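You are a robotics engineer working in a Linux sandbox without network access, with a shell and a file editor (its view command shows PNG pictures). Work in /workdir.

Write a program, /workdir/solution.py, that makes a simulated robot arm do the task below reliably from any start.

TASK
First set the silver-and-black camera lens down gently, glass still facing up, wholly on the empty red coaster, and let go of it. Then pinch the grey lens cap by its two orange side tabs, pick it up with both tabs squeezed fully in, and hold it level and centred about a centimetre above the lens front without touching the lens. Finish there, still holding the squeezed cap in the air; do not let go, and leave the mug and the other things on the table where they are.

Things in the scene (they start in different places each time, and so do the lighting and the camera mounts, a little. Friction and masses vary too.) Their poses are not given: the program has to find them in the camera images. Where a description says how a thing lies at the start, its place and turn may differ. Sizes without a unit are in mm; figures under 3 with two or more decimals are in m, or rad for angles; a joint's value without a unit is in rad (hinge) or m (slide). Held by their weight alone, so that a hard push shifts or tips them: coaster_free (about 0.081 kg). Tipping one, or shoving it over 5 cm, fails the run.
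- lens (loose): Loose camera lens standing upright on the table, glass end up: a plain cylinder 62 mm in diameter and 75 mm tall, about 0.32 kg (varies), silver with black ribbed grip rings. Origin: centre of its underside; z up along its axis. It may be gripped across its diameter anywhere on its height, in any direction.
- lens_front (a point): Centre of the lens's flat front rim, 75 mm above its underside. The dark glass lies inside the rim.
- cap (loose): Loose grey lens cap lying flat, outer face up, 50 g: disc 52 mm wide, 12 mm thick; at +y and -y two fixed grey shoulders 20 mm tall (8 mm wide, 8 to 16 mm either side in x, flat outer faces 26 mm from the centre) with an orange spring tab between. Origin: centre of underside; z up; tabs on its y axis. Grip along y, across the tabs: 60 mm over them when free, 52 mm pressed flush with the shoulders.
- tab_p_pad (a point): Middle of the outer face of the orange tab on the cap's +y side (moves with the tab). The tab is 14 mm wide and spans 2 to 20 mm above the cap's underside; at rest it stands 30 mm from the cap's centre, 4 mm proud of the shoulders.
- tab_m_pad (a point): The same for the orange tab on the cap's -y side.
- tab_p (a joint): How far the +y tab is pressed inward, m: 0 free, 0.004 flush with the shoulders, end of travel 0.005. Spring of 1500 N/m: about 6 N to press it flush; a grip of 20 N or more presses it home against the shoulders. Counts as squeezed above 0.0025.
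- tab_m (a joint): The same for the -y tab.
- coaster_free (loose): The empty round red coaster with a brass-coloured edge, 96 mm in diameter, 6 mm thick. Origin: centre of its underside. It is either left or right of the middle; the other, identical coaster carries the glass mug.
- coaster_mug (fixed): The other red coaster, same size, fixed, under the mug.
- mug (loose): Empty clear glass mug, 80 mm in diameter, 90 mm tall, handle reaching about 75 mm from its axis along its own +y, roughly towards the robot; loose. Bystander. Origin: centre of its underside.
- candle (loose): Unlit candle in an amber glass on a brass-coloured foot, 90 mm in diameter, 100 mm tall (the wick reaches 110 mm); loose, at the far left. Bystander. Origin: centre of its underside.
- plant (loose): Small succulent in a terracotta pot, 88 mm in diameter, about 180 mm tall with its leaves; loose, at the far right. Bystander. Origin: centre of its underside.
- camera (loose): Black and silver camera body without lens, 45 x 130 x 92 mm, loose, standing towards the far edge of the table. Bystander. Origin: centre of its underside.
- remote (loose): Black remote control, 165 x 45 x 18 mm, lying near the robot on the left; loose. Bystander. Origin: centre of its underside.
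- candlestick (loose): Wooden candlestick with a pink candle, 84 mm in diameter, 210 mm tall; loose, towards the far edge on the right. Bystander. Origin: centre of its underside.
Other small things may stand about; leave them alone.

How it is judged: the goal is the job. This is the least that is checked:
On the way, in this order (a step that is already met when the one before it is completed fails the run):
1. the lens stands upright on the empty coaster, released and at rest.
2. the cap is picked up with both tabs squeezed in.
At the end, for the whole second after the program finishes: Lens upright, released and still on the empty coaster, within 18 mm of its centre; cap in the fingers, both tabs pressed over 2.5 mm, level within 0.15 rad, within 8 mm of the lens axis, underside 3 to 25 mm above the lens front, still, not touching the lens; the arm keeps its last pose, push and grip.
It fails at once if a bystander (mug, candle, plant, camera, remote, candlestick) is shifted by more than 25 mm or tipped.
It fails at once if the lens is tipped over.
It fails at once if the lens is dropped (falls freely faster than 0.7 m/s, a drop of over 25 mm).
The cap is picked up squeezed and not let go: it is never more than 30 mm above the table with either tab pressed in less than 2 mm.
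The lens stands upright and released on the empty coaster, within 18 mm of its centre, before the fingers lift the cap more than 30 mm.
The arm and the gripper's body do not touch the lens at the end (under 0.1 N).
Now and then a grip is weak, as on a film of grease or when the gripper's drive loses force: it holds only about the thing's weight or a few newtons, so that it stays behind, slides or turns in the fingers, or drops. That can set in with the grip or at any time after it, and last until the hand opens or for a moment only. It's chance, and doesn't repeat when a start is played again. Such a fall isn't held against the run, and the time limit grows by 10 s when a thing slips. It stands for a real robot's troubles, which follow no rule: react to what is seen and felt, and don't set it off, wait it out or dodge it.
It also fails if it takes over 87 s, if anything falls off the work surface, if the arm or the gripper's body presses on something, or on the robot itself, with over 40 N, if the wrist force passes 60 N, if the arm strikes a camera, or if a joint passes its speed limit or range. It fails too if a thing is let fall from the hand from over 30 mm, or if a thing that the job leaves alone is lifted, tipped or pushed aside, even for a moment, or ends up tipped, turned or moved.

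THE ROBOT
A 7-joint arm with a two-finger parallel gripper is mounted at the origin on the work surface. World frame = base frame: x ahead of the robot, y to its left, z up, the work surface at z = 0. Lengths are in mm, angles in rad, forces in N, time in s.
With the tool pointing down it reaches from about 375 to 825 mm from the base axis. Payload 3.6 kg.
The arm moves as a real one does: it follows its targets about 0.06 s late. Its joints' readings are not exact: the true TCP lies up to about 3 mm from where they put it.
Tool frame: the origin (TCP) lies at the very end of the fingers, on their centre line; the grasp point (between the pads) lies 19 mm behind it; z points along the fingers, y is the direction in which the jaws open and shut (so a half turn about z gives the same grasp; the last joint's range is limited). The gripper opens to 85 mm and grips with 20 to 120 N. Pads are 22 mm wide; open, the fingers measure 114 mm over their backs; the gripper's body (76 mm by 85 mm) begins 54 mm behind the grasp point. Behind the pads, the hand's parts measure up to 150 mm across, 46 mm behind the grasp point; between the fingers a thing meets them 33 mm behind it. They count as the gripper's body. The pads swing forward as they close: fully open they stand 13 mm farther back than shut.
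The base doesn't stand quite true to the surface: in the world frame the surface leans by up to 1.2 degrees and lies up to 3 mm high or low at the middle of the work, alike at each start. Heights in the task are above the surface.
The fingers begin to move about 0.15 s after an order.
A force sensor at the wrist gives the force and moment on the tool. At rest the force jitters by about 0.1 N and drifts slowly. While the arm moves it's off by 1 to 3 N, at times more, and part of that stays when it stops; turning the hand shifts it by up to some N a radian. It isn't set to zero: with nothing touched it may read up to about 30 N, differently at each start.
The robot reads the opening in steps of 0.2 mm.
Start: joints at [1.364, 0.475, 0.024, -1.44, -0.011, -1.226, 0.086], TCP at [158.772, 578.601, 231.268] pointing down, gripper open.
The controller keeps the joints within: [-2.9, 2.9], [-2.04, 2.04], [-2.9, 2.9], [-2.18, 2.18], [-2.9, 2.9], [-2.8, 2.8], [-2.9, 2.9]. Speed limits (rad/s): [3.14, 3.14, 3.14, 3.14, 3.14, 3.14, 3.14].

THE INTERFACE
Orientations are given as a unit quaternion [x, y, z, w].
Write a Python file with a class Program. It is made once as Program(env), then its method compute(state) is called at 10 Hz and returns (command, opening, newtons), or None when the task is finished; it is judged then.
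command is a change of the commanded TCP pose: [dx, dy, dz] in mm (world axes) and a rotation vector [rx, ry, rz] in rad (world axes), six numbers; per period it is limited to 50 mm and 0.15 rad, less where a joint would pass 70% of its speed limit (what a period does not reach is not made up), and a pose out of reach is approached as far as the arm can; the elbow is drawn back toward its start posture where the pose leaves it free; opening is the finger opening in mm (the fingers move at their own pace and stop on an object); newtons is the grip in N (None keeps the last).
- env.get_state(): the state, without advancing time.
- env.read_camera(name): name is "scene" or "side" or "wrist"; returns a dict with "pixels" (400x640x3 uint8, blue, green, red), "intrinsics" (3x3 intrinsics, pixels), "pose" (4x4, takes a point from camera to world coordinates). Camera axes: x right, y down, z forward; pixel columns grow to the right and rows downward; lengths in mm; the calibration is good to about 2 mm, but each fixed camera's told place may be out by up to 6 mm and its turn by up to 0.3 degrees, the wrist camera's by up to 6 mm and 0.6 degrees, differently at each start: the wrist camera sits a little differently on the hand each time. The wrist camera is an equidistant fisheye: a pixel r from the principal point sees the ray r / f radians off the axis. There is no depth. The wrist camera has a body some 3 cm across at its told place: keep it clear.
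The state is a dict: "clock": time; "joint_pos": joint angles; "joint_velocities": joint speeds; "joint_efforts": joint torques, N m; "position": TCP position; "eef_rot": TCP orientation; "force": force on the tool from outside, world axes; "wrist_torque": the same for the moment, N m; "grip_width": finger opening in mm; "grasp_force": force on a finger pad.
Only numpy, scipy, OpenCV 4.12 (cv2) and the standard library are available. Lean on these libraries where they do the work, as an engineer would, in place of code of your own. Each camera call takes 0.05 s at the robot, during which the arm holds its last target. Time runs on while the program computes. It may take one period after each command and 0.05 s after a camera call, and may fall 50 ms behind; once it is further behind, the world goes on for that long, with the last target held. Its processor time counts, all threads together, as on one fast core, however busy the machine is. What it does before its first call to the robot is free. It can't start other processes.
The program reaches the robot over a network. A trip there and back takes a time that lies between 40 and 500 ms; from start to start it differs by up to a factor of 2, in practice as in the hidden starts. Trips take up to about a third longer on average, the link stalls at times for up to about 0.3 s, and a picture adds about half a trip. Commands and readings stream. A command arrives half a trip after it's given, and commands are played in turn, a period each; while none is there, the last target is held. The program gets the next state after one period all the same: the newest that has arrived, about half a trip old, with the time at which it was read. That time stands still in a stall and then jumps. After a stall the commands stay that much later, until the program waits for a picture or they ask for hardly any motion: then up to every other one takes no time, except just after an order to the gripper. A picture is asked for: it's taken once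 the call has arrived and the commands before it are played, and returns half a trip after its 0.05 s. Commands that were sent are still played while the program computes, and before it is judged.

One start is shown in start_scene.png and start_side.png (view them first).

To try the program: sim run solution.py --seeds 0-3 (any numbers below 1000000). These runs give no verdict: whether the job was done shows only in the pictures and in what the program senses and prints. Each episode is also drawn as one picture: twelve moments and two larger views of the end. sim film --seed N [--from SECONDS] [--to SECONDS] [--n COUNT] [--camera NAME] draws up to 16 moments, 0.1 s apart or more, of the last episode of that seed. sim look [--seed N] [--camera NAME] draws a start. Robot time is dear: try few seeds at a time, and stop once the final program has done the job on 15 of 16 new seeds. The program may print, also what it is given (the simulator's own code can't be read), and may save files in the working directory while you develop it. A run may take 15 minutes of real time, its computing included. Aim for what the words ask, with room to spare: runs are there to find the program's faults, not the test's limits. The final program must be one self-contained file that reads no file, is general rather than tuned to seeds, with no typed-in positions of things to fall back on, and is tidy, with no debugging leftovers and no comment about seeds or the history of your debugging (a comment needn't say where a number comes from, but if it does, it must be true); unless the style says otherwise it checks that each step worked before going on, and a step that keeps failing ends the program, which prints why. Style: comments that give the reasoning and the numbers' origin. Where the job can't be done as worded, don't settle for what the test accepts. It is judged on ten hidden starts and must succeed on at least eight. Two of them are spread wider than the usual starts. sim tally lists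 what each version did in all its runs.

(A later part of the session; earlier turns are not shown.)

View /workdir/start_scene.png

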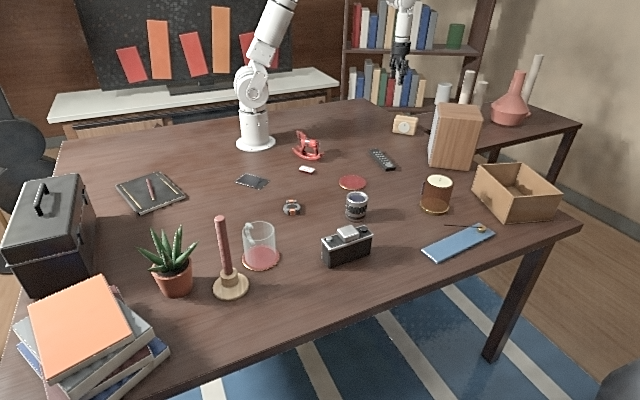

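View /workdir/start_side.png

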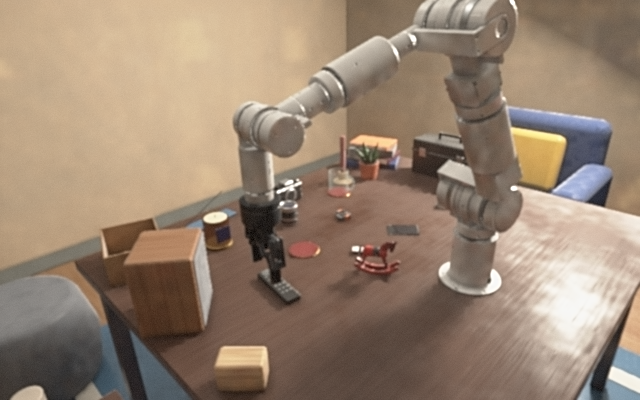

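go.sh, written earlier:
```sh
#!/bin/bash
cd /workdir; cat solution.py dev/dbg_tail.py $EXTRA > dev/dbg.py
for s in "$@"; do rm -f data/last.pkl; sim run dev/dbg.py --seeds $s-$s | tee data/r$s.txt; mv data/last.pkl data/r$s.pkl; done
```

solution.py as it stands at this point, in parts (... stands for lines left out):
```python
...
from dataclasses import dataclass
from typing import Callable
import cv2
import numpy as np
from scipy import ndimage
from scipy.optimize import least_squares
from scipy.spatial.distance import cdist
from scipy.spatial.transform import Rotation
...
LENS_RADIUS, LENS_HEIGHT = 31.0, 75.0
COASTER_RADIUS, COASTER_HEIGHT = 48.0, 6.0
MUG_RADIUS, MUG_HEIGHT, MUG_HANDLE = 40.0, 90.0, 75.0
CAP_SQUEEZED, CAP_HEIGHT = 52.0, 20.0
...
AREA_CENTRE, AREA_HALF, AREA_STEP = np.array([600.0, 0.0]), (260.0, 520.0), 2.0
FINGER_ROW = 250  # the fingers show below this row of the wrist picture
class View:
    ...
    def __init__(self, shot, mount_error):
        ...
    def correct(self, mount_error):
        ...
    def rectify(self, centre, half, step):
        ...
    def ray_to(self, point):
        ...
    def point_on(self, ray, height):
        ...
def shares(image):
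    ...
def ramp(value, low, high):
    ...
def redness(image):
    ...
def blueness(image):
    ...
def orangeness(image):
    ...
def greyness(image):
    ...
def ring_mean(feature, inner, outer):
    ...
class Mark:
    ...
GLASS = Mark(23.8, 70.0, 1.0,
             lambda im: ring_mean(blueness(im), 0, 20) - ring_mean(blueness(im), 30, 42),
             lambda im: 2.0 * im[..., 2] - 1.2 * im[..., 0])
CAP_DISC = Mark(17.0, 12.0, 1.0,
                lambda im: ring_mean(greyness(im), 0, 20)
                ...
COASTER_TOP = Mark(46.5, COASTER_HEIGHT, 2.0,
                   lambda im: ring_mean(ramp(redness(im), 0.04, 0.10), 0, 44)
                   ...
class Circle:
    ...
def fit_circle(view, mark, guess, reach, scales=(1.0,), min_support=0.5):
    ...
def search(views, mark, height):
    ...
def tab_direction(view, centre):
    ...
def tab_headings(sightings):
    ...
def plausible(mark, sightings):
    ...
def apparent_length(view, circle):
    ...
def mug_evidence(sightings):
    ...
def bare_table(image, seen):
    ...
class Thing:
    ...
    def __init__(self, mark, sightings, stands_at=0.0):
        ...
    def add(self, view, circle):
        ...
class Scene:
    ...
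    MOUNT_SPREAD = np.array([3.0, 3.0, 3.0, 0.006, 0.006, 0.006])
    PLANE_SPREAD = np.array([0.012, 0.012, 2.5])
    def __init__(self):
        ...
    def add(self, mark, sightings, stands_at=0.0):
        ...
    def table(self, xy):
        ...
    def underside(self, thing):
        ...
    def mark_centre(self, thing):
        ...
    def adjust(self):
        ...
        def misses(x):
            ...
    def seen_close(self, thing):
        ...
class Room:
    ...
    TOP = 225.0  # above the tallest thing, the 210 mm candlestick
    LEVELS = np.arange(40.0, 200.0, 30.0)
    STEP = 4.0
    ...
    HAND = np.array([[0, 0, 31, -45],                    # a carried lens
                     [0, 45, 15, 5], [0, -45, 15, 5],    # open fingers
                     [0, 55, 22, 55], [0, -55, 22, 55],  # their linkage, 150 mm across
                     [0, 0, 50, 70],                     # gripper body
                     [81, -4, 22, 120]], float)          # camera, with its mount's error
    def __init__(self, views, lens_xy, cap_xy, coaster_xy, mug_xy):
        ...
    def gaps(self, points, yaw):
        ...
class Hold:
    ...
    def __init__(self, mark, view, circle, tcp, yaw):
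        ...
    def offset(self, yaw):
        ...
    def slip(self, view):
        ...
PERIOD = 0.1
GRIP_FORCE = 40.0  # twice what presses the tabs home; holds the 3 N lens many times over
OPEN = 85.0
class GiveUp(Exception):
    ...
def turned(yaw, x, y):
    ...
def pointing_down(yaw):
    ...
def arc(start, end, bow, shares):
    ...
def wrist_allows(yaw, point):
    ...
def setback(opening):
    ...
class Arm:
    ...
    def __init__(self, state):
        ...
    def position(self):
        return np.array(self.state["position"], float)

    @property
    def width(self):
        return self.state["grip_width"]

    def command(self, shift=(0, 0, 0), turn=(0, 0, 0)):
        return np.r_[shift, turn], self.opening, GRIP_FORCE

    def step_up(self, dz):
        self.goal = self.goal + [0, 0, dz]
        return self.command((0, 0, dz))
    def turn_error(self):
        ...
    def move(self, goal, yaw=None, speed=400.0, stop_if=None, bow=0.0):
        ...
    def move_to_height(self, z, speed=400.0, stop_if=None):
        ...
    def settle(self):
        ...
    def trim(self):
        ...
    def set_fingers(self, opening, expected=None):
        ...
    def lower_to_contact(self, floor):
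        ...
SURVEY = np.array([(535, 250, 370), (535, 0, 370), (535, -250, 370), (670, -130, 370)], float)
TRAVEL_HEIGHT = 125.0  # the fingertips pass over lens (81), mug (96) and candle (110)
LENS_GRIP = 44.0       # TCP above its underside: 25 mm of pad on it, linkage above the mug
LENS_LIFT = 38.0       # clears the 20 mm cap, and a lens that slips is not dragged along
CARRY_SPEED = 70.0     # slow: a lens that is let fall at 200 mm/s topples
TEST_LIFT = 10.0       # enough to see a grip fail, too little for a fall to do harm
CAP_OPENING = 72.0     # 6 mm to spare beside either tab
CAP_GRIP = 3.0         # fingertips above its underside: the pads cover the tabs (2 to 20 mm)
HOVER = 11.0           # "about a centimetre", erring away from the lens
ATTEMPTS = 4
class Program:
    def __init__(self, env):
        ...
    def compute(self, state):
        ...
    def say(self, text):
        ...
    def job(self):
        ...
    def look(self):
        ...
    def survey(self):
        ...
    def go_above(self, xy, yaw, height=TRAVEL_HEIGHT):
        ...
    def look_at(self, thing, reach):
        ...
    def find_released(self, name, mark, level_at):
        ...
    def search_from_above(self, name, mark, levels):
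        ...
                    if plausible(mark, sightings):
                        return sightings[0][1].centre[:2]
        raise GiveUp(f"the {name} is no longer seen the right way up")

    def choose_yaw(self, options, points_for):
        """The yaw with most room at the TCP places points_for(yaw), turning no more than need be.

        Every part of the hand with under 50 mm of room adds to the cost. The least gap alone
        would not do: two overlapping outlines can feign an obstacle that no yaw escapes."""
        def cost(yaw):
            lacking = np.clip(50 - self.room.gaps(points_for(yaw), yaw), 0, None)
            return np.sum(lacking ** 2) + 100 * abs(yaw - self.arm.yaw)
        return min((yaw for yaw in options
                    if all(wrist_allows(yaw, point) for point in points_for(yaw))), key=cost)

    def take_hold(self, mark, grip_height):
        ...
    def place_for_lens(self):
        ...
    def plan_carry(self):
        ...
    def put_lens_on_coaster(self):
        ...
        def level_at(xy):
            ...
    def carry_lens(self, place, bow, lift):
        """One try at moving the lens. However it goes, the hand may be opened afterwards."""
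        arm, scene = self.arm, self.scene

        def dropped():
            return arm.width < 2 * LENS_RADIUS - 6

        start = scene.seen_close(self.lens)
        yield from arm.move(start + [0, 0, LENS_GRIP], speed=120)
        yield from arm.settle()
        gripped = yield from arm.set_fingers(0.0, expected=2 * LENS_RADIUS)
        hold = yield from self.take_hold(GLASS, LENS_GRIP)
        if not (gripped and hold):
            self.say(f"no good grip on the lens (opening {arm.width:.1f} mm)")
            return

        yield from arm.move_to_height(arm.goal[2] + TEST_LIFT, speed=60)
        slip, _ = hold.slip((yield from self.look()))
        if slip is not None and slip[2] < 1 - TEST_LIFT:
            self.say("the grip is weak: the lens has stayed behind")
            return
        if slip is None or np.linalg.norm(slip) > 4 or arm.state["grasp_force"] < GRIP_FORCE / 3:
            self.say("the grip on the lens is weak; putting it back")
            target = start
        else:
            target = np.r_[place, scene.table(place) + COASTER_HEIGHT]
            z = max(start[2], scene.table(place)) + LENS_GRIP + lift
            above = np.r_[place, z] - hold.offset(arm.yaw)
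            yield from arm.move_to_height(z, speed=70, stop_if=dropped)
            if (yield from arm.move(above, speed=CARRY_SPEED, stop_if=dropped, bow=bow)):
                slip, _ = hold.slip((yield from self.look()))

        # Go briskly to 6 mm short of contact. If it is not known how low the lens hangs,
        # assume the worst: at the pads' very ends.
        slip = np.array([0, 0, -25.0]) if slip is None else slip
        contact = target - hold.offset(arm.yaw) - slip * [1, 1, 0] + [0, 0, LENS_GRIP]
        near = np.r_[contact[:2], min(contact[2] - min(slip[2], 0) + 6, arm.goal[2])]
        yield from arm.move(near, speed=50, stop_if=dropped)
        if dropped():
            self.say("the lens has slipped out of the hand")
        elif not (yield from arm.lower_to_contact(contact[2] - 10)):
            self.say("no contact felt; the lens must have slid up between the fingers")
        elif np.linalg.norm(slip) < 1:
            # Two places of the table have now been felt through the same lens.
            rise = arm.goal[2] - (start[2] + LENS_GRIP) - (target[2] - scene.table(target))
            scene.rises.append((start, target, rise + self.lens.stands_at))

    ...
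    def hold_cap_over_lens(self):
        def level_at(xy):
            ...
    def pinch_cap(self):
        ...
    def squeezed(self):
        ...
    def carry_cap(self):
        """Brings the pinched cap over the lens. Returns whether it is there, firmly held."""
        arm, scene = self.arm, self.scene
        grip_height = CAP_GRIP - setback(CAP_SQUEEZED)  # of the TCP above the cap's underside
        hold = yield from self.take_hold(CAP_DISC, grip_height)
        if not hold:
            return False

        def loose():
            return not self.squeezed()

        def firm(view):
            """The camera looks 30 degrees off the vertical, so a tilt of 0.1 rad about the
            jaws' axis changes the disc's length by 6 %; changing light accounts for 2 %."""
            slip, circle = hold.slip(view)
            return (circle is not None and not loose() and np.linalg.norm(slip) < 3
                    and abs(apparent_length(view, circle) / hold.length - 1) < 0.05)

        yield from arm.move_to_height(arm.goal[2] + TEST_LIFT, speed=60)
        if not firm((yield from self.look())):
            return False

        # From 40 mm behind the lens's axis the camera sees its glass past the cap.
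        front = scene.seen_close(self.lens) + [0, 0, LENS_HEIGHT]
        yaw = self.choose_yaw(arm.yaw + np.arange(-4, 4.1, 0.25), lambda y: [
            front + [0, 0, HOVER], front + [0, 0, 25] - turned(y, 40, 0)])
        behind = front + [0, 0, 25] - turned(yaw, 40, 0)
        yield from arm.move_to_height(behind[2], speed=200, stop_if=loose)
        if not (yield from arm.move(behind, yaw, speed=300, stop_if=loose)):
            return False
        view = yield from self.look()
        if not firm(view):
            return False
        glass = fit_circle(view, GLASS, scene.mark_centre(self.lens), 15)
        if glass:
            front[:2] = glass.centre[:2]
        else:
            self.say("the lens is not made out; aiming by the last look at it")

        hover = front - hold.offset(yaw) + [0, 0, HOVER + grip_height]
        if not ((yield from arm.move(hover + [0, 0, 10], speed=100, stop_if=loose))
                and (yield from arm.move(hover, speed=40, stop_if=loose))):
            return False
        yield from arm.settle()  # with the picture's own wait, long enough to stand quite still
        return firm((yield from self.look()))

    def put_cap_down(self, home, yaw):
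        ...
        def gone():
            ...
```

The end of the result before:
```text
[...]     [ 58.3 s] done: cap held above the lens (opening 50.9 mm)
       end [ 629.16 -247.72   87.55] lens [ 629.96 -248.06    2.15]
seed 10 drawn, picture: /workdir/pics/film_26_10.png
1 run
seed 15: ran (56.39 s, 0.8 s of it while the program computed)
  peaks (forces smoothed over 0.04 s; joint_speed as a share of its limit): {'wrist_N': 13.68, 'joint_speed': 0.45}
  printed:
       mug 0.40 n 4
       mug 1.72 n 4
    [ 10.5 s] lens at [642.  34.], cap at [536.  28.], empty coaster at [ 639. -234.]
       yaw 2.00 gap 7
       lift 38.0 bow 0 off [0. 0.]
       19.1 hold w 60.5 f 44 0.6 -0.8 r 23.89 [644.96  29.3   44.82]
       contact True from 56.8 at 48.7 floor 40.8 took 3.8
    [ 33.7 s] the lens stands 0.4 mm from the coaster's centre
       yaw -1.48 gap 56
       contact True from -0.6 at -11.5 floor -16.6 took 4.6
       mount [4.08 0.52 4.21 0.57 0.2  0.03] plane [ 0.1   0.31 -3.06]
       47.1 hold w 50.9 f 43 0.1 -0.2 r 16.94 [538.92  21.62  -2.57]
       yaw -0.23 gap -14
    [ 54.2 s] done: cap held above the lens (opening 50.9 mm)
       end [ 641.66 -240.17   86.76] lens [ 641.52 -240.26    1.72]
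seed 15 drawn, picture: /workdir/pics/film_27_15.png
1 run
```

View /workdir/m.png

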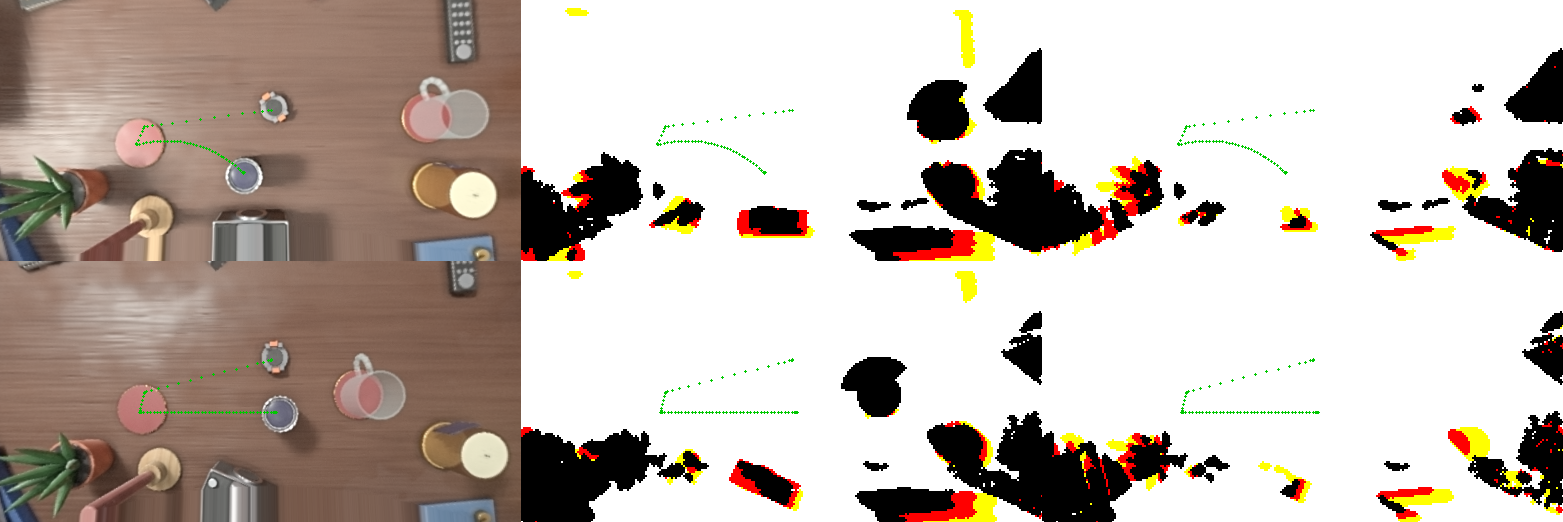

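```bash
cd /workdir; grep "slip \[" data/r10.txt; cat > dev/t10.py <<'E'
import pickle,sys,glob,re;sys.path.insert(0,'.')
from solution import *
np.set_printoptions(precision=0,suppress=True,linewidth=170)
class Env:
    def __init__(s,V): s.V=V;s.i=0
    def get_state(s): return s.V[max(s.i-1,0)][1]
    def read_camera(s,n): s.i+=1;return s.V[s.i-1][0]
for f in (10,15):
    V=pickle.load(open(f'data/r{f}.pkl','rb'))[0];p=Program(Env(V));p.arm.settle=lambda:iter(());p.arm.trim=lambda:iter(());p.say=lambda t:0
    for _ in p.survey():pass
    c=p.scene.mark_centre(p.coaster)
    for yaw in np.arange(-2.4,2.3,.4):
        g=p.room.gaps([p.scene.underside(p.lens)+[0,0,44],c+[0,0,44]],yaw)
        print(f'{yaw:.1f}',g[:,0],g[:,1],round(np.exp(-g/12).sum(),2))
E
python3 dev/t10.py; sim film --seed 10 --from 33 --to 40 --n 6 --camera wrist
```

```text
       slip [ 0.34 -0.12 -9.99] r 21.82 sup 0.92 len 0.923
       slip [ 0.1  -0.05  0.  ] r 23.61 sup 0.94 len 0.999
       slip [ 0.2  -0.08 -6.61] r 22.41 sup 0.90 len 0.946
       slip [0.08 0.01 0.  ] r 16.84 sup 0.86 len 0.997
       slip [0.21 0.18 0.  ] r 16.76 sup 0.92 len 1.001
       slip [0.2  0.15 0.  ] r 16.76 sup 0.90 len 1.001
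-2.4 [ 41.  87.  27.  90.  15.  22. 124.] [ 37.  98.   8. 100. -11.  18.  70.] 3.83
-2.0 [41. 97. 13. 99. -2. 22. 90.] [37. 96. 12. 98. -6. 18. 42.] 3.93
-1.6 [ 41. 101.   9. 102.  -6.  22.  63.] [37. 90. 18. 89.  3. 18. 12.] 3.94
-1.2 [41. 97. 13. 98. -0. 22. 44.] [ 37.  75.  28.  76.  16.  18. -18.] 6.71
-0.8 [41. 90. 29. 92. 14. 22. 43.] [ 37.  60.  46.  59.  37.  18. -22.] 7.23
-0.4 [41. 75. 41. 75. 32. 22. 14.] [37. 42. 63. 36. 57. 18. -6.] 2.56
-0.0 [ 41.  61.  61.  58.  57.  22. -14.] [ 37.  26.  80.  15.  79.  18. -18.] 8.59
0.4 [41. 41. 77. 34. 75. 22. -6.] [37. 13. 94. -2. 94. 18. 12.] 4.02
0.8 [41. 27. 91. 15. 93. 22. 24.] [ 37.   8.  98.  -8. 102.  18.  39.] 3.45
1.2 [41. 13. 97. -2. 98. 22. 54.] [37. 12. 94. -2. 99. 18. 69.] 3.52
1.6 [ 41.   9. 101.  -6. 102.  22.  80.] [37. 19. 87.  5. 87. 18. 97.] 3.46
2.0 [ 41.  14.  97.   1.  98.  22. 103.] [ 37.  30.  75.  18.  71.  18. 118.] 1.98
-2.4 [ 68.  41.  69.  24.  52.  49. 170.] [ 26.  90.  -1.  94. -18.   7.  75.] 6.44
-2.0 [ 68.  53.  65.  42.  50.  49. 144.] [ 26.  85.   3.  90. -10.   7.  57.] 3.88
-1.6 [ 68.  69.  71.  62.  57.  49. 114.] [26. 80. 17. 84.  6.  7. 24.] 1.72
-1.2 [68. 89. 84. 82. 71. 49. 81.] [26. 72. 28. 73. 15.  7. -4.] 2.52
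-0.8 [ 68. 102.  86. 103.  77.  49.  54.] [ 26.  58.  31.  58.  18.   7. -22.] 7.3
-0.4 [ 68. 112.  66. 108.  58.  49.  35.] [ 26.  45.  45.  42.  38.   7. -11.] 3.34
-0.0 [68. 92. 51. 83. 39. 49. 44.] [ 26.  25.  61.  20.  58.   7. -16.] 5.03
0.4 [68. 77. 39. 64. 24. 49. 69.] [26.  9. 81. -0. 82.  7.  1.] 3.31
0.8 [68. 67. 43. 53. 27. 49. 61.] [ 26.  -1.  87. -18.  91.   7.  14.] 6.71
1.2 [68. 65. 53. 51. 42. 49. 69.] [26.  3. 88. -6. 88.  7. 45.] 3.24
1.6 [68. 73. 73. 60. 66. 49. 94.] [26. 21. 78.  6. 82.  7. 77.] 1.5
2.0 [ 68.  84.  89.  71.  86.  49. 127.] [ 26.  28.  69.  16.  72.   7. 107.] 1.09
picture: /workdir/pics/part_3_10.png
```

```bash
cd /workdir; python3 - <<'E'
s=open('solution.py').read()
a=s.index("        Every part of the hand with under");b=s.index("        return min((yaw for")
s=s[:a]+'''        Every part of the hand adds to the cost, steeply as its gap closes. The least gap alone
        would not do: overlapping outlines can feign an obstacle that no yaw escapes."""
        def cost(yaw):
            gaps = self.room.gaps(points_for(yaw), yaw)
            return np.exp(-gaps / 12).sum() + 0.05 * abs(yaw - self.arm.yaw)
'''+s[b:]
open('solution.py','w').write(s)
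E
awk 'length>100{print FILENAME": "FNR}' solution.py; sim run solution.py --seeds 100-103
```

```text
seed 100: ran (55.18 s, 0.61 s of it while the program computed)
  peaks (forces smoothed over 0.04 s; joint_speed as a share of its limit): {'wrist_N': 13.33, 'joint_speed': 0.48}
  printed:
    [ 10.8 s] lens at [662.  38.], cap at [480. -36.], empty coaster at [ 450. -268.]
    [ 35.9 s] the lens stands 2.4 mm from the coaster's centre
    [ 53.8 s] done: cap held above the lens (opening 50.9 mm)
seed 101: ran (51.15 s, 0.68 s of it while the program computed)
  peaks (forces smoothed over 0.04 s; joint_speed as a share of its limit): {'wrist_N': 10.62, 'joint_speed': 0.37}
  printed:
    [ 11.5 s] lens at [661.  -7.], cap at [520.  60.], empty coaster at [553. 172.]
    [ 33.1 s] the lens stands 0.4 mm from the coaster's centre
    [ 49.7 s] done: cap held above the lens (opening 50.9 mm)
seed 102: ran (52.38 s, 0.67 s of it while the program computed)
  peaks (forces smoothed over 0.04 s; joint_speed as a share of its limit): {'wrist_N': 9.07, 'joint_speed': 0.34}
  printed:
    [ 10.4 s] lens at [608. 108.], cap at [566.  -5.], empty coaster at [ 546. -329.]
    [ 35.0 s] the lens stands 1.4 mm from the coaster's centre
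    [ 51.0 s] done: cap held above the lens (opening 51.6 mm)
seed 103: ran (56.72 s, 0.62 s of it while the program computed)
  peaks (forces smoothed over 0.04 s; joint_speed as a share of its limit): {'wrist_N': 10.65, 'joint_speed': 0.33}
  printed:
    [ 11.3 s] lens at [ 577. -152.], cap at [440. -25.], empty coaster at [547. 315.]
    [ 36.2 s] the lens stands 0.4 mm from the coaster's centre
    [ 55.3 s] done: cap held above the lens (opening 51.6 mm)
seed 100 drawn, picture: /workdir/pics/film_31_100.png
seed 101 drawn, picture: /workdir/pics/film_31_101.png
seed 102 drawn, picture: /workdir/pics/film_31_102.png
seed 103 drawn, picture: /workdir/pics/film_31_103.png
4 run
```

View /workdir/pics/film_31_103.png

```bash
cd /workdir; dev/go.sh 103 | tail -14; python3 -c "
import pickle,glob,numpy as np
for f in sorted(glob.glob('data/r[0-9]*.pkl')):
    L=pickle.load(open(f,'rb'))[1]
    w=np.array([(s['grip_width'],s['grasp_force']) for s,g,o in L if o==0 and 49<s['grip_width']<53])
    if len(w)>5: print(f,np.unique(w[3:,0].round(1)),w[3:,1].min().round(),w[3:,1].max().round())
"
```

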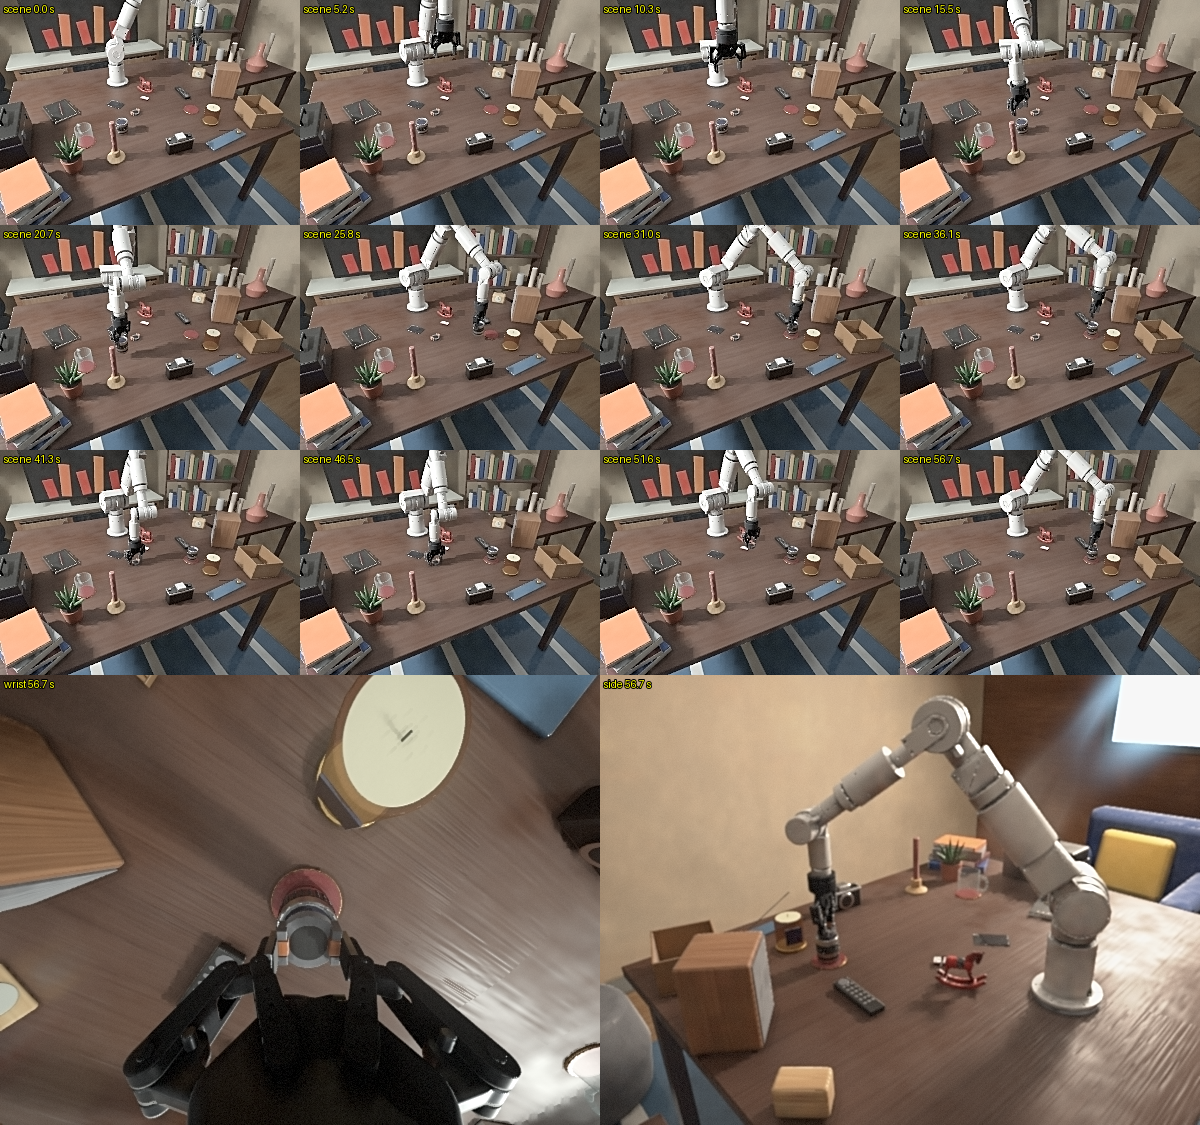

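```text
    [ 36.0 s] the lens stands 0.3 mm from the coaster's centre
       yaw 0.32 gap 192
       39.0 close [444.34 -20.62  -2.  ] BA [444.3 -20.7] r 16.61 sup 1.00
       contact True from -3.3 at -13.6 floor -19.3 took 6.0
       mount [-2.86 -1.77  0.08  0.28 -0.07 -0.05] plane [ 0.63  0.46 -3.32]
       48.3 hold w 50.9 f 43 0.3 -0.0 r 16.72 [444.6  -20.63  -4.47]
       slip [0.09 0.02 0.  ] r 16.71 sup 0.94 len 0.999
       yaw 0.57 gap 46
       slip [0.21 0.12 0.  ] r 16.74 sup 0.89 len 1.001
       slip [0.23 0.15 0.  ] r 16.73 sup 0.88 len 0.997
    [ 54.8 s] done: cap held above the lens (opening 50.9 mm)
       end [549.81 317.9   90.73] lens [550.36 318.42   4.69]
seed 103 drawn, picture: /workdir/pics/film_32_103.png
1 run
data/r0.pkl [50.9] 42.0 42.0
data/r10.pkl [50.9] 42.0 42.0
data/r103.pkl [50.9] 43.0 43.0
data/r12.pkl [50.9] 42.0 45.0
data/r15.pkl [50.9] 42.0 43.0
data/r18.pkl [50.9] 42.0 42.0
data/r2.pkl [49.7 49.9 50.9] 41.0 43.0
data/r20.pkl [50.9] 42.0 43.0
data/r22.pkl [50.9] 42.0 43.0
data/r23.pkl [50.9] 42.0 43.0
data/r24.pkl [50.9] 42.0 43.0
data/r26.pkl [50.9] 42.0 43.0
data/r3.pkl [50.9 52.3] 6.0 43.0
data/r5.pkl [50.9] 43.0 43.0
data/r6.pkl [50.9] 42.0 43.0
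```

```bash
cd /workdir; python3 - <<'E'
s=open('solution.py').read()
def rep(a,b):
    global s
    assert s.count(a)==1,(s.count(a),a)
    s=s.replace(a,b)
rep('''    def command(self, shift''','''    @property
    def grips_firmly(self):
        """The pads feel at least half the force ordered: 20 N, which presses the tabs home."""
        return self.state["grasp_force"] >= GRIP_FORCE / 2

    def command(self, shift''')
rep("if not (gripped and hold):","if not (gripped and hold and arm.grips_firmly):")
rep('arm.state["grasp_force"] < GRIP_FORCE / 3:','not arm.grips_firmly:')
rep('''        if not hold:
            return False
''','''        if not (hold and arm.grips_firmly):  # gripping anew is cheap while the cap still lies
            return False
''')
open('solution.py','w').write(s)
E
sim run solution.py --seeds 200-203; sim run solution.py --seeds 204-207
```

```text
seed 200: ran (48.96 s, 0.64 s of it while the program computed)
  peaks (forces smoothed over 0.04 s; joint_speed as a share of its limit): {'wrist_N': 12.42, 'joint_speed': 0.48}
  printed:
    [ 10.2 s] lens at [666.  75.], cap at [458.  97.], empty coaster at [ 579. -144.]
    [ 30.9 s] the lens stands 1.4 mm from the coaster's centre
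    [ 47.6 s] done: cap held above the lens (opening 50.9 mm)
seed 201: ran (53.42 s, 0.68 s of it while the program computed)
  peaks (forces smoothed over 0.04 s; joint_speed as a share of its limit): {'wrist_N': 9.59, 'joint_speed': 0.37}
  printed:
    [ 11.1 s] lens at [546.  74.], cap at [ 420. -147.], empty coaster at [ 544. -304.]
    [ 35.0 s] the lens stands 0.4 mm from the coaster's centre
    [ 52.0 s] done: cap held above the lens (opening 50.9 mm)
seed 202: ran (48.93 s, 0.65 s of it while the program computed)
  peaks (forces smoothed over 0.04 s; joint_speed as a share of its limit): {'wrist_N': 9.12, 'joint_speed': 0.37}
  printed:
    [ 10.3 s] lens at [659. -55.], cap at [486.  -8.], empty coaster at [ 415. -242.]
    [ 32.3 s] the lens stands 1.7 mm from the coaster's centre
    [ 47.5 s] done: cap held above the lens (opening 50.9 mm)
seed 203: ran (45.57 s, 0.69 s of it while the program computed)
  peaks (forces smoothed over 0.04 s; joint_speed as a share of its limit): {'wrist_N': 10.84, 'joint_speed': 0.37}
  printed:
    [ 10.3 s] lens at [ 689. -161.], cap at [497. 107.], empty coaster at [ 533. -165.]
    [ 29.0 s] the lens stands 0.5 mm from the coaster's centre
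    [ 44.2 s] done: cap held above the lens (opening 50.9 mm)
seed 200 drawn, picture: /workdir/pics/film_36_200.png
seed 201 drawn, picture: /workdir/pics/film_36_201.png
seed 202 drawn, picture: /workdir/pics/film_36_202.png
seed 203 drawn, picture: /workdir/pics/film_36_203.png
4 run
seed 204: ran (48.26 s, 0.67 s of it while the program computed)
  peaks (forces smoothed over 0.04 s; joint_speed as a share of its limit): {'wrist_N': 9.37, 'joint_speed': 0.36}
  printed:
    [ 10.5 s] lens at [ 646. -111.], cap at [553.  90.], empty coaster at [ 441. -240.]
    [ 31.1 s] the lens stands 1.3 mm from the coaster's centre
    [ 46.9 s] done: cap held above the lens (opening 50.9 mm)
seed 205: ran (62.99 s, 0.64 s of it while the program computed)
  peaks (forces smoothed over 0.04 s; joint_speed as a share of its limit): {'wrist_N': 13.14, 'joint_speed': 0.34}
  printed:
    [ 11.3 s] lens at [665. 186.], cap at [568. 100.], empty coaster at [ 595. -194.]
    [ 39.9 s] the lens stands 2.2 mm from the coaster's centre
    [ 61.6 s] done: cap held above the lens (opening 50.6 mm)
seed 206: ran (60.26 s, 0.72 s of it while the program computed)
  peaks (forces smoothed over 0.04 s; joint_speed as a share of its limit): {'wrist_N': 8.22, 'joint_speed': 0.44}
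  printed:
    [ 11.0 s] lens at [634. 125.], cap at [530.  -5.], empty coaster at [ 455. -235.]
    [ 39.8 s] the lens stands 1.8 mm from the coaster's centre
    [ 58.9 s] done: cap held above the lens (opening 50.9 mm)
seed 207: ran (51.58 s, 0.43 s of it while the program computed)
  peaks (forces smoothed over 0.04 s; joint_speed as a share of its limit): {'wrist_N': 9.1, 'joint_speed': 0.37}
  printed:
    [ 10.3 s] lens at [602. -52.], cap at [ 495. -102.], empty coaster at [ 465. -302.]
    [ 33.5 s] the lens stands 0.9 mm from the coaster's centre
    [ 50.2 s] done: cap held above the lens (opening 50.9 mm)
seed 204 drawn, picture: /workdir/pics/film_40_204.png
seed 205 drawn, picture: /workdir/pics/film_40_205.png
seed 206 drawn, picture: /workdir/pics/film_40_206.png
seed 207 drawn, picture: /workdir/pics/film_40_207.png
4 run
```

```bash
cd /workdir; sim run solution.py --seeds 208-211; sim run solution.py --seeds 212-215; python3 -c "
import cv2,glob,numpy as np
o=[]
for s in range(200,216):
    im=cv2.imread(sorted(glob.glob(f'pics/film_*_{s}.png'))[-1])
    o.append(cv2.putText(cv2.resize(im[805:1005,200:410],None,fx=2,fy=2,interpolation=cv2.INTER_CUBIC),str(s),(5,25),0,.8,(0,255,255),2))
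cv2.imwrite('m.png',np.vstack([np.hstack(o[k:k+4]) for k in range(0,16,4)]))"
```

View /workdir/m.png

```text
seed 208: ran (55.2 s, 0.78 s of it while the program computed)
  peaks (forces smoothed over 0.04 s; joint_speed as a share of its limit): {'wrist_N': 12.93, 'joint_speed': 0.34}
  printed:
    [ 10.9 s] lens at [579. 109.], cap at [467.  43.], empty coaster at [ 474. -275.]
    [ 34.7 s] the lens stands 0.9 mm from the coaster's centre
    [ 53.8 s] done: cap held above the lens (opening 50.9 mm)
seed 209: ran (54.4 s, 0.66 s of it while the program computed)
  peaks (forces smoothed over 0.04 s; joint_speed as a share of its limit): {'wrist_N': 14.98, 'joint_speed': 0.34}
  printed:
    [ 10.5 s] lens at [645.  16.], cap at [439.  26.], empty coaster at [515. 350.]
    [ 33.2 s] the lens stands 0.5 mm from the coaster's centre
    [ 53.0 s] done: cap held above the lens (opening 50.9 mm)
seed 210: ran (47.51 s, 0.64 s of it while the program computed)
  peaks (forces smoothed over 0.04 s; joint_speed as a share of its limit): {'wrist_N': 13.07, 'joint_speed': 0.4}
  printed:
    [ 10.8 s] lens at [667.  10.], cap at [454. -28.], empty coaster at [567. 154.]
    [ 30.0 s] the lens stands 0.4 mm from the coaster's centre
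    [ 46.1 s] done: cap held above the lens (opening 50.9 mm)
seed 211: ran (49.34 s, 0.76 s of it while the program computed)
  peaks (forces smoothed over 0.04 s; joint_speed as a share of its limit): {'wrist_N': 13.78, 'joint_speed': 0.42}
  printed:
    [ 10.8 s] lens at [630.  85.], cap at [458. -31.], empty coaster at [ 553. -173.]
    [ 31.9 s] the lens stands 1.3 mm from the coaster's centre
    [ 48.0 s] done: cap held above the lens (opening 50.9 mm)
seed 208 drawn, picture: /workdir/pics/film_44_208.png
seed 209 drawn, picture: /workdir/pics/film_44_209.png
seed 210 drawn, picture: /workdir/pics/film_44_210.png
seed 211 drawn, picture: /workdir/pics/film_44_211.png
4 run
seed 212: ran (53.68 s, 0.62 s of it while the program computed)
  peaks (forces smoothed over 0.04 s; joint_speed as a share of its limit): {'wrist_N': 15.18, 'joint_speed': 0.4}
  printed:
    [ 10.4 s] lens at [687.   9.], cap at [438. -49.], empty coaster at [368. 240.]
    [ 34.8 s] the lens stands 2.3 mm from the coaster's centre
    [ 52.3 s] done: cap held above the lens (opening 50.9 mm)
seed 213: ran (59.83 s, 0.67 s of it while the program computed)
  peaks (forces smoothed over 0.04 s; joint_speed as a share of its limit): {'wrist_N': 12.77, 'joint_speed': 0.44}
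  printed:
    [ 10.9 s] lens at [ 678. -107.], cap at [494.  -4.], empty coaster at [588. 277.]
    [ 18.0 s] no good grip on the lens (opening 61.2 mm)
    [ 20.3 s] the lens stands 393.9 mm from the coaster's centre
    [ 39.5 s] the lens stands 0.2 mm from the coaster's centre
    [ 58.4 s] done: cap held above the lens (opening 50.9 mm)
seed 214: ran (47.69 s, 0.68 s of it while the program computed)
  peaks (forces smoothed over 0.04 s; joint_speed as a share of its limit): {'wrist_N': 12.45, 'joint_speed': 0.38}
  printed:
    [ 10.2 s] lens at [589. -33.], cap at [451.  46.], empty coaster at [ 387. -171.]
    [ 31.2 s] the lens stands 1.0 mm from the coaster's centre
    [ 46.3 s] done: cap held above the lens (opening 50.9 mm)
seed 215: ran (53.08 s, 0.72 s of it while the program computed)
  peaks (forces smoothed over 0.04 s; joint_speed as a share of its limit): {'wrist_N': 15.64, 'joint_speed': 0.44}
  printed:
    [ 10.6 s] lens at [594. 109.], cap at [489.  53.], empty coaster at [ 664. -262.]
    [ 33.8 s] the lens stands 0.3 mm from the coaster's centre
    [ 51.7 s] done: cap held above the lens (opening 50.9 mm)
seed 212 drawn, picture: /workdir/pics/film_48_212.png
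seed 213 drawn, picture: /workdir/pics/film_48_213.png
seed 214 drawn, picture: /workdir/pics/film_48_214.png
seed 215 drawn, picture: /workdir/pics/film_48_215.png
4 run
```

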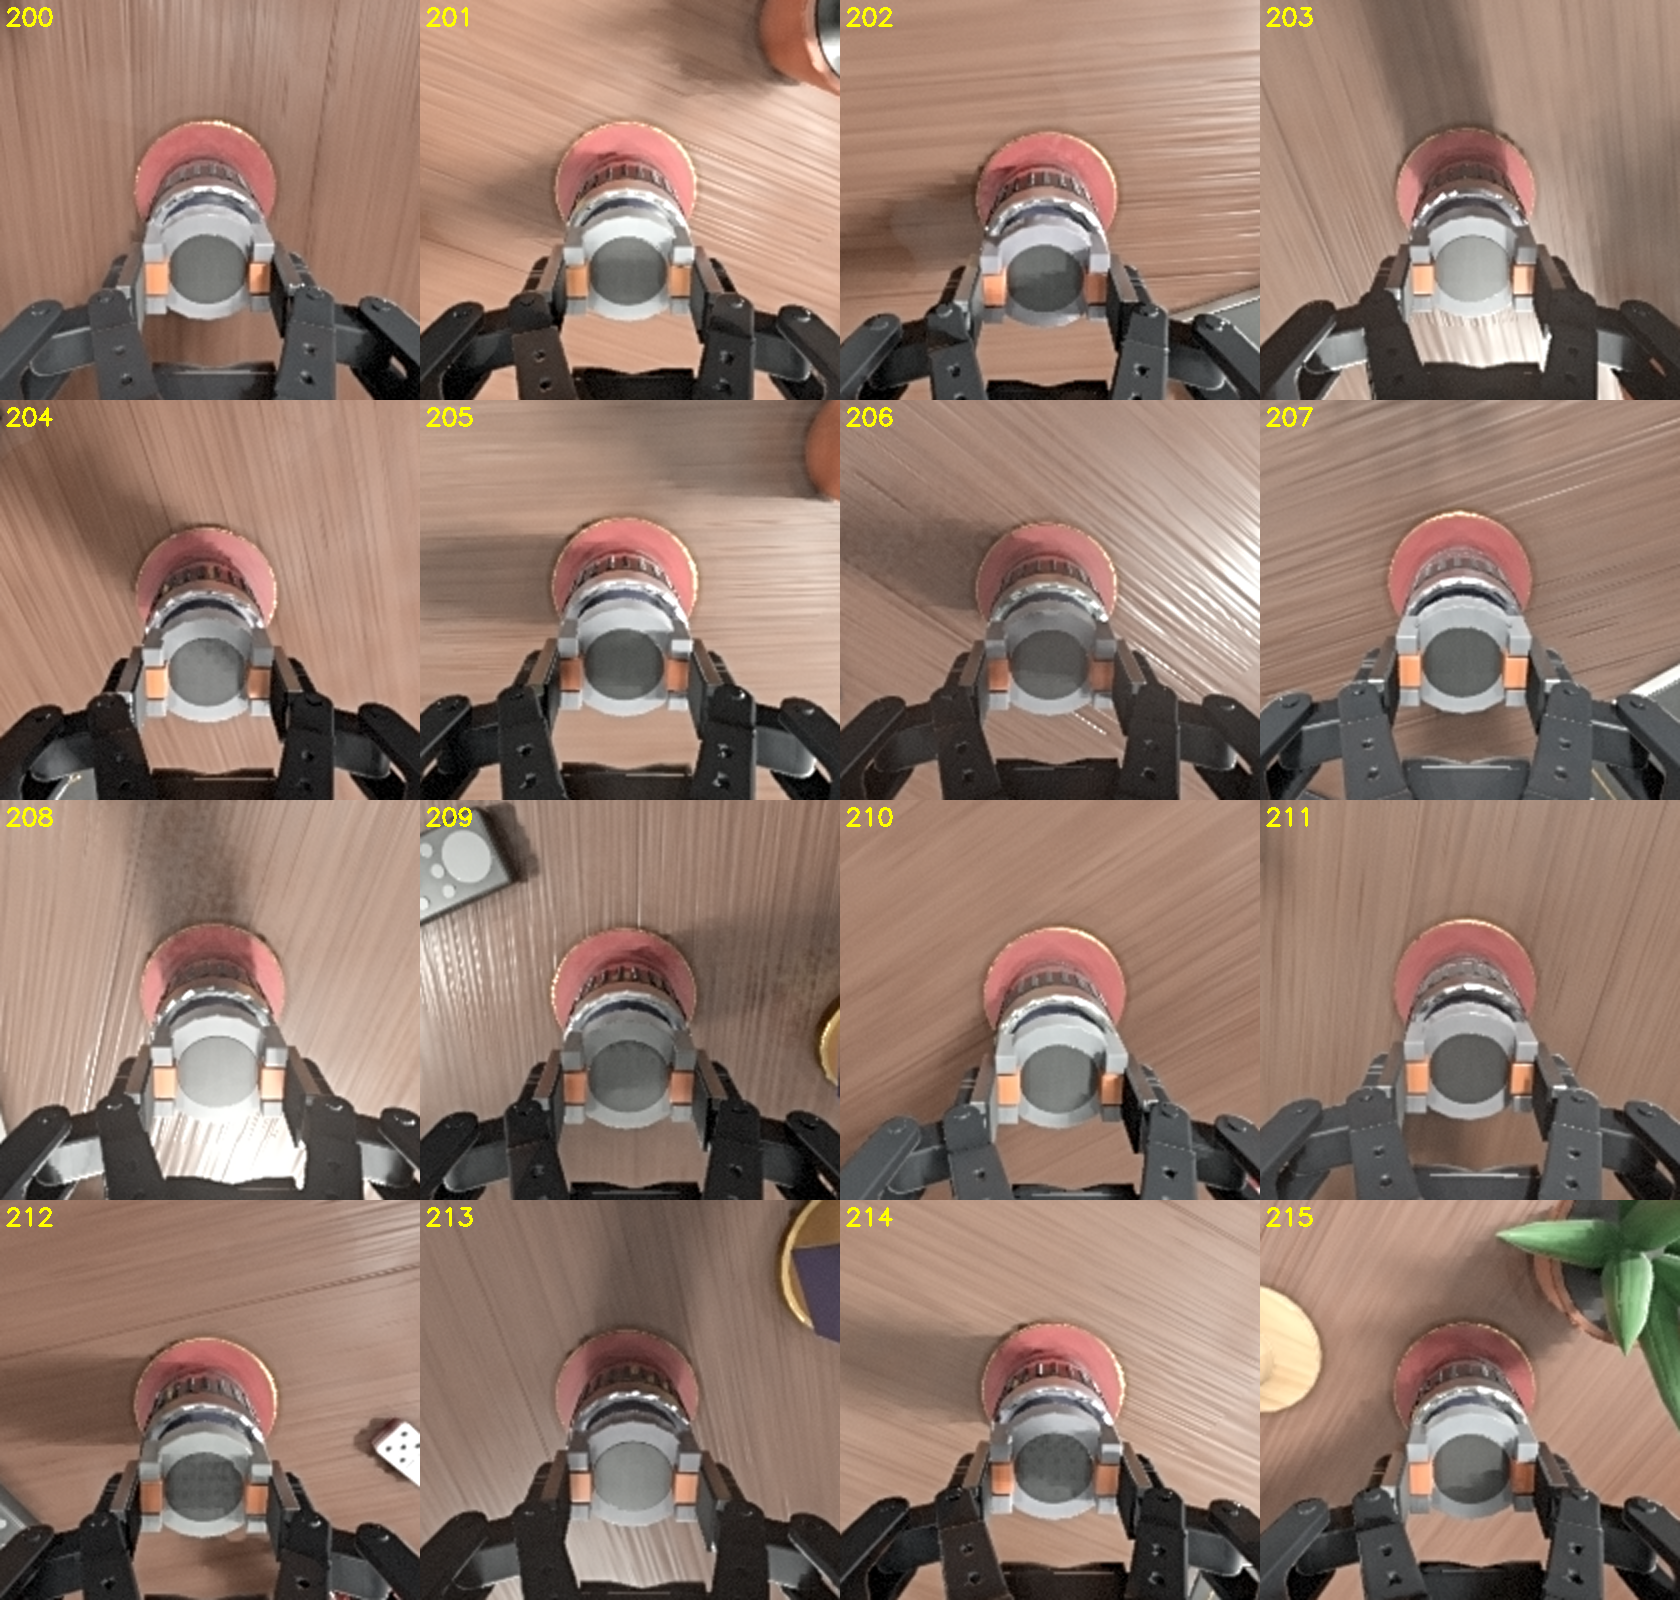

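```bash
cd /workdir; python3 -c "
import cv2,glob,numpy as np
o=[]
for s in range(200,216):
    im=cv2.imread(sorted(glob.glob(f'pics/film_*_{s}.png'))[-1])
    a=cv2.cvtColor(im[0:225,0:300],6);b=cv2.cvtColor(im[450:675,900:1200],6)
    o.append(cv2.putText(cv2.resize(np.dstack([b,b,a])[65:185,45:245],None,fx=2.2,fy=2.2,interpolation=cv2.INTER_CUBIC),str(s),(5,25),0,.8,(0,255,255),2))
cv2.imwrite('m.png',np.vstack([np.hstack(o[k:k+4]) for k in range(0,16,4)]))"; sim tally | tail -30; grep -n -i "seed\|debug\|open(" solution.py; python3 -m pyflakes solution.py 2>&1 | head; wc -l solution.py
```

View /workdir/m.png

```text
versions 1-7: 16 runs
version 8, dev/dbg.py: 1 runs, on seeds 2; peak wrist force 17 N, highest fall 2 mm, largest shift of a thing to be left alone 0 mm
version 9, dev/dbg.py: 1 runs, on seeds 3; peak wrist force 12 N, highest fall 73 mm, largest shift of a thing to be left alone 0 mm
version 10, dev/dbg.py: 1 runs, on seeds 12; peak wrist force 5 N, highest fall 26 mm, largest shift of a thing to be left alone 0 mm
version 11, dev/dbg.py: 1 runs, on seeds 24; peak wrist force 6 N, highest fall 23 mm, largest shift of a thing to be left alone 0 mm
version 12, dev/dbg.py: 1 runs, on seeds 12; peak wrist force 12 N, highest fall 20 mm, largest shift of a thing to be left alone 0 mm
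version 13, dev/dbg.py: 1 runs, on seeds 24; peak wrist force 13 N, highest fall 20 mm, largest shift of a thing to be left alone 0 mm
version 14, dev/dbg.py: 1 runs, on seeds 26; peak wrist force 12 N, highest fall 0 mm, largest shift of a thing to be left alone 0 mm
version 15, dev/dbg.py: 2 runs, on seeds 15,23; peak wrist force 14 N, highest fall 0 mm, largest shift of a thing to be left alone 0 mm
version 16, dev/dbg.py: 2 runs, on seeds 10,15; peak wrist force 14 N, highest fall 0 mm, largest shift of a thing to be left alone 0 mm
version 17, solution.py: 4 runs, on seeds 100-103; peak wrist force 13 N, highest fall 0 mm, largest shift of a thing to be left alone 0 mm
version 18, dev/dbg.py: 1 runs, on seeds 103; peak wrist force 11 N, highest fall 0 mm, largest shift of a thing to be left alone 0 mm
version 19, solution.py as it stands: 16 runs, on seeds 200-215; peak wrist force 16 N, highest fall 0 mm, largest shift of a thing to be left alone 0 mm
988 solution.py
```

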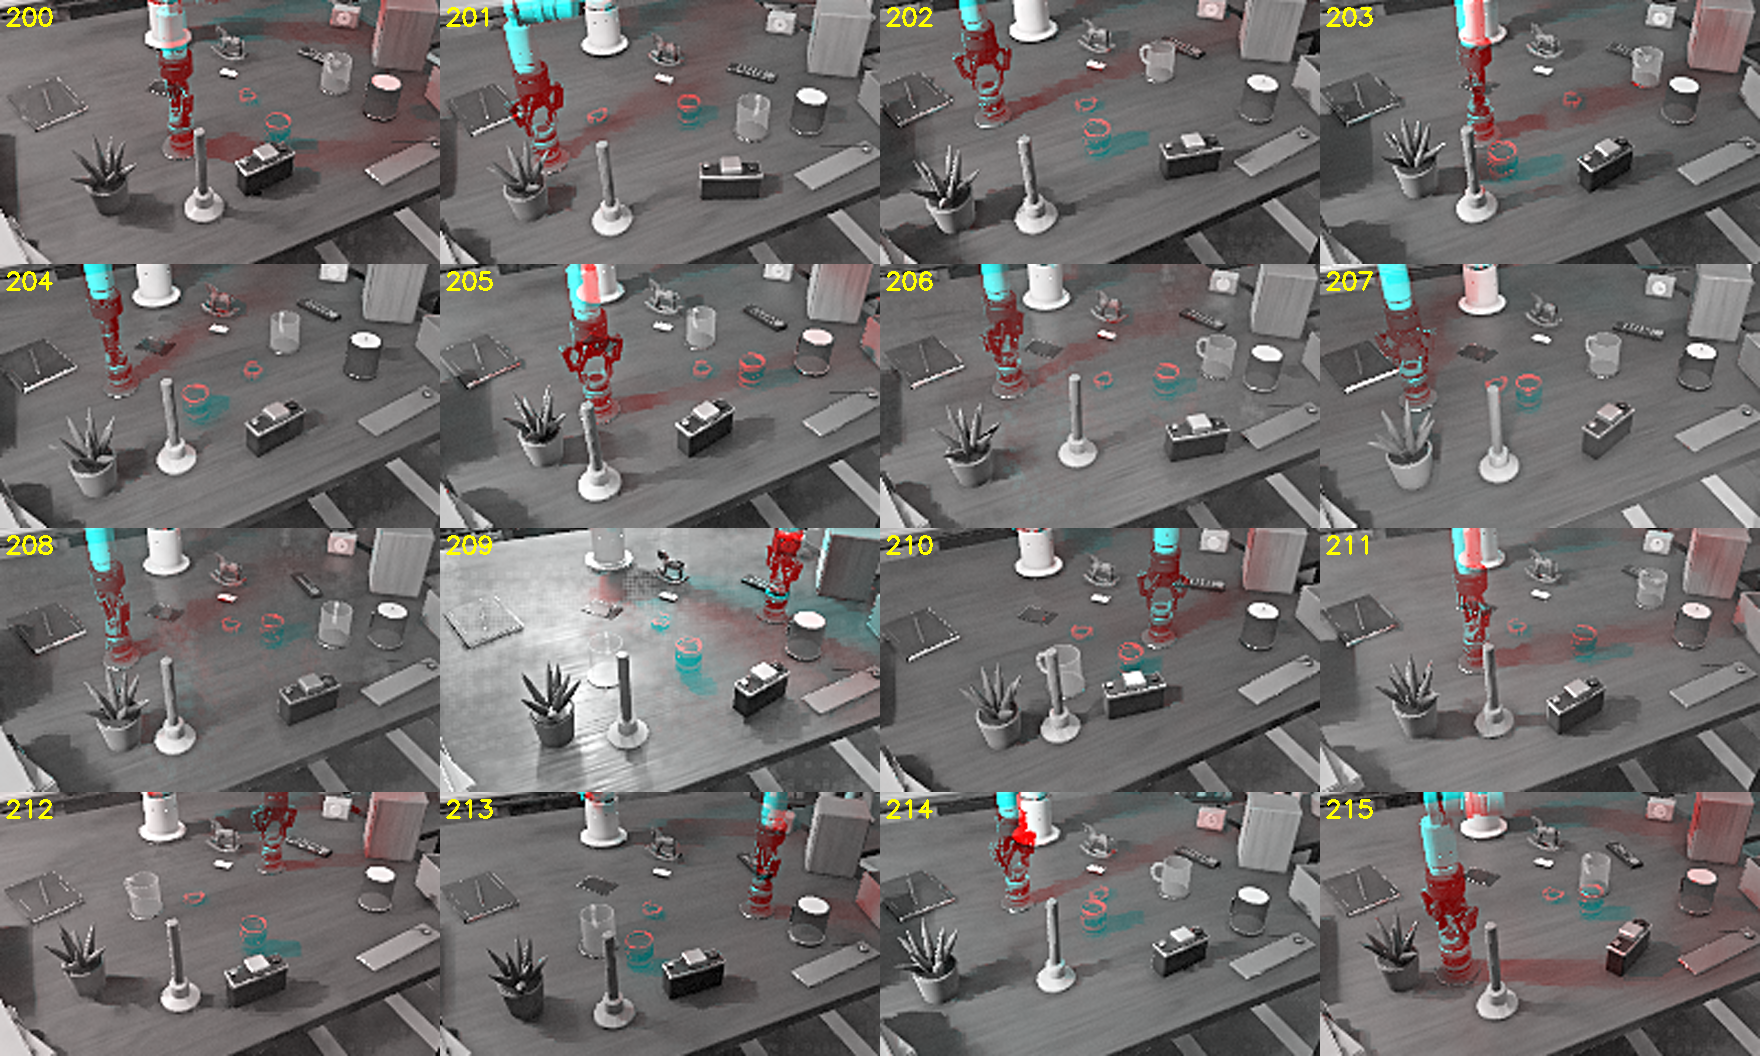

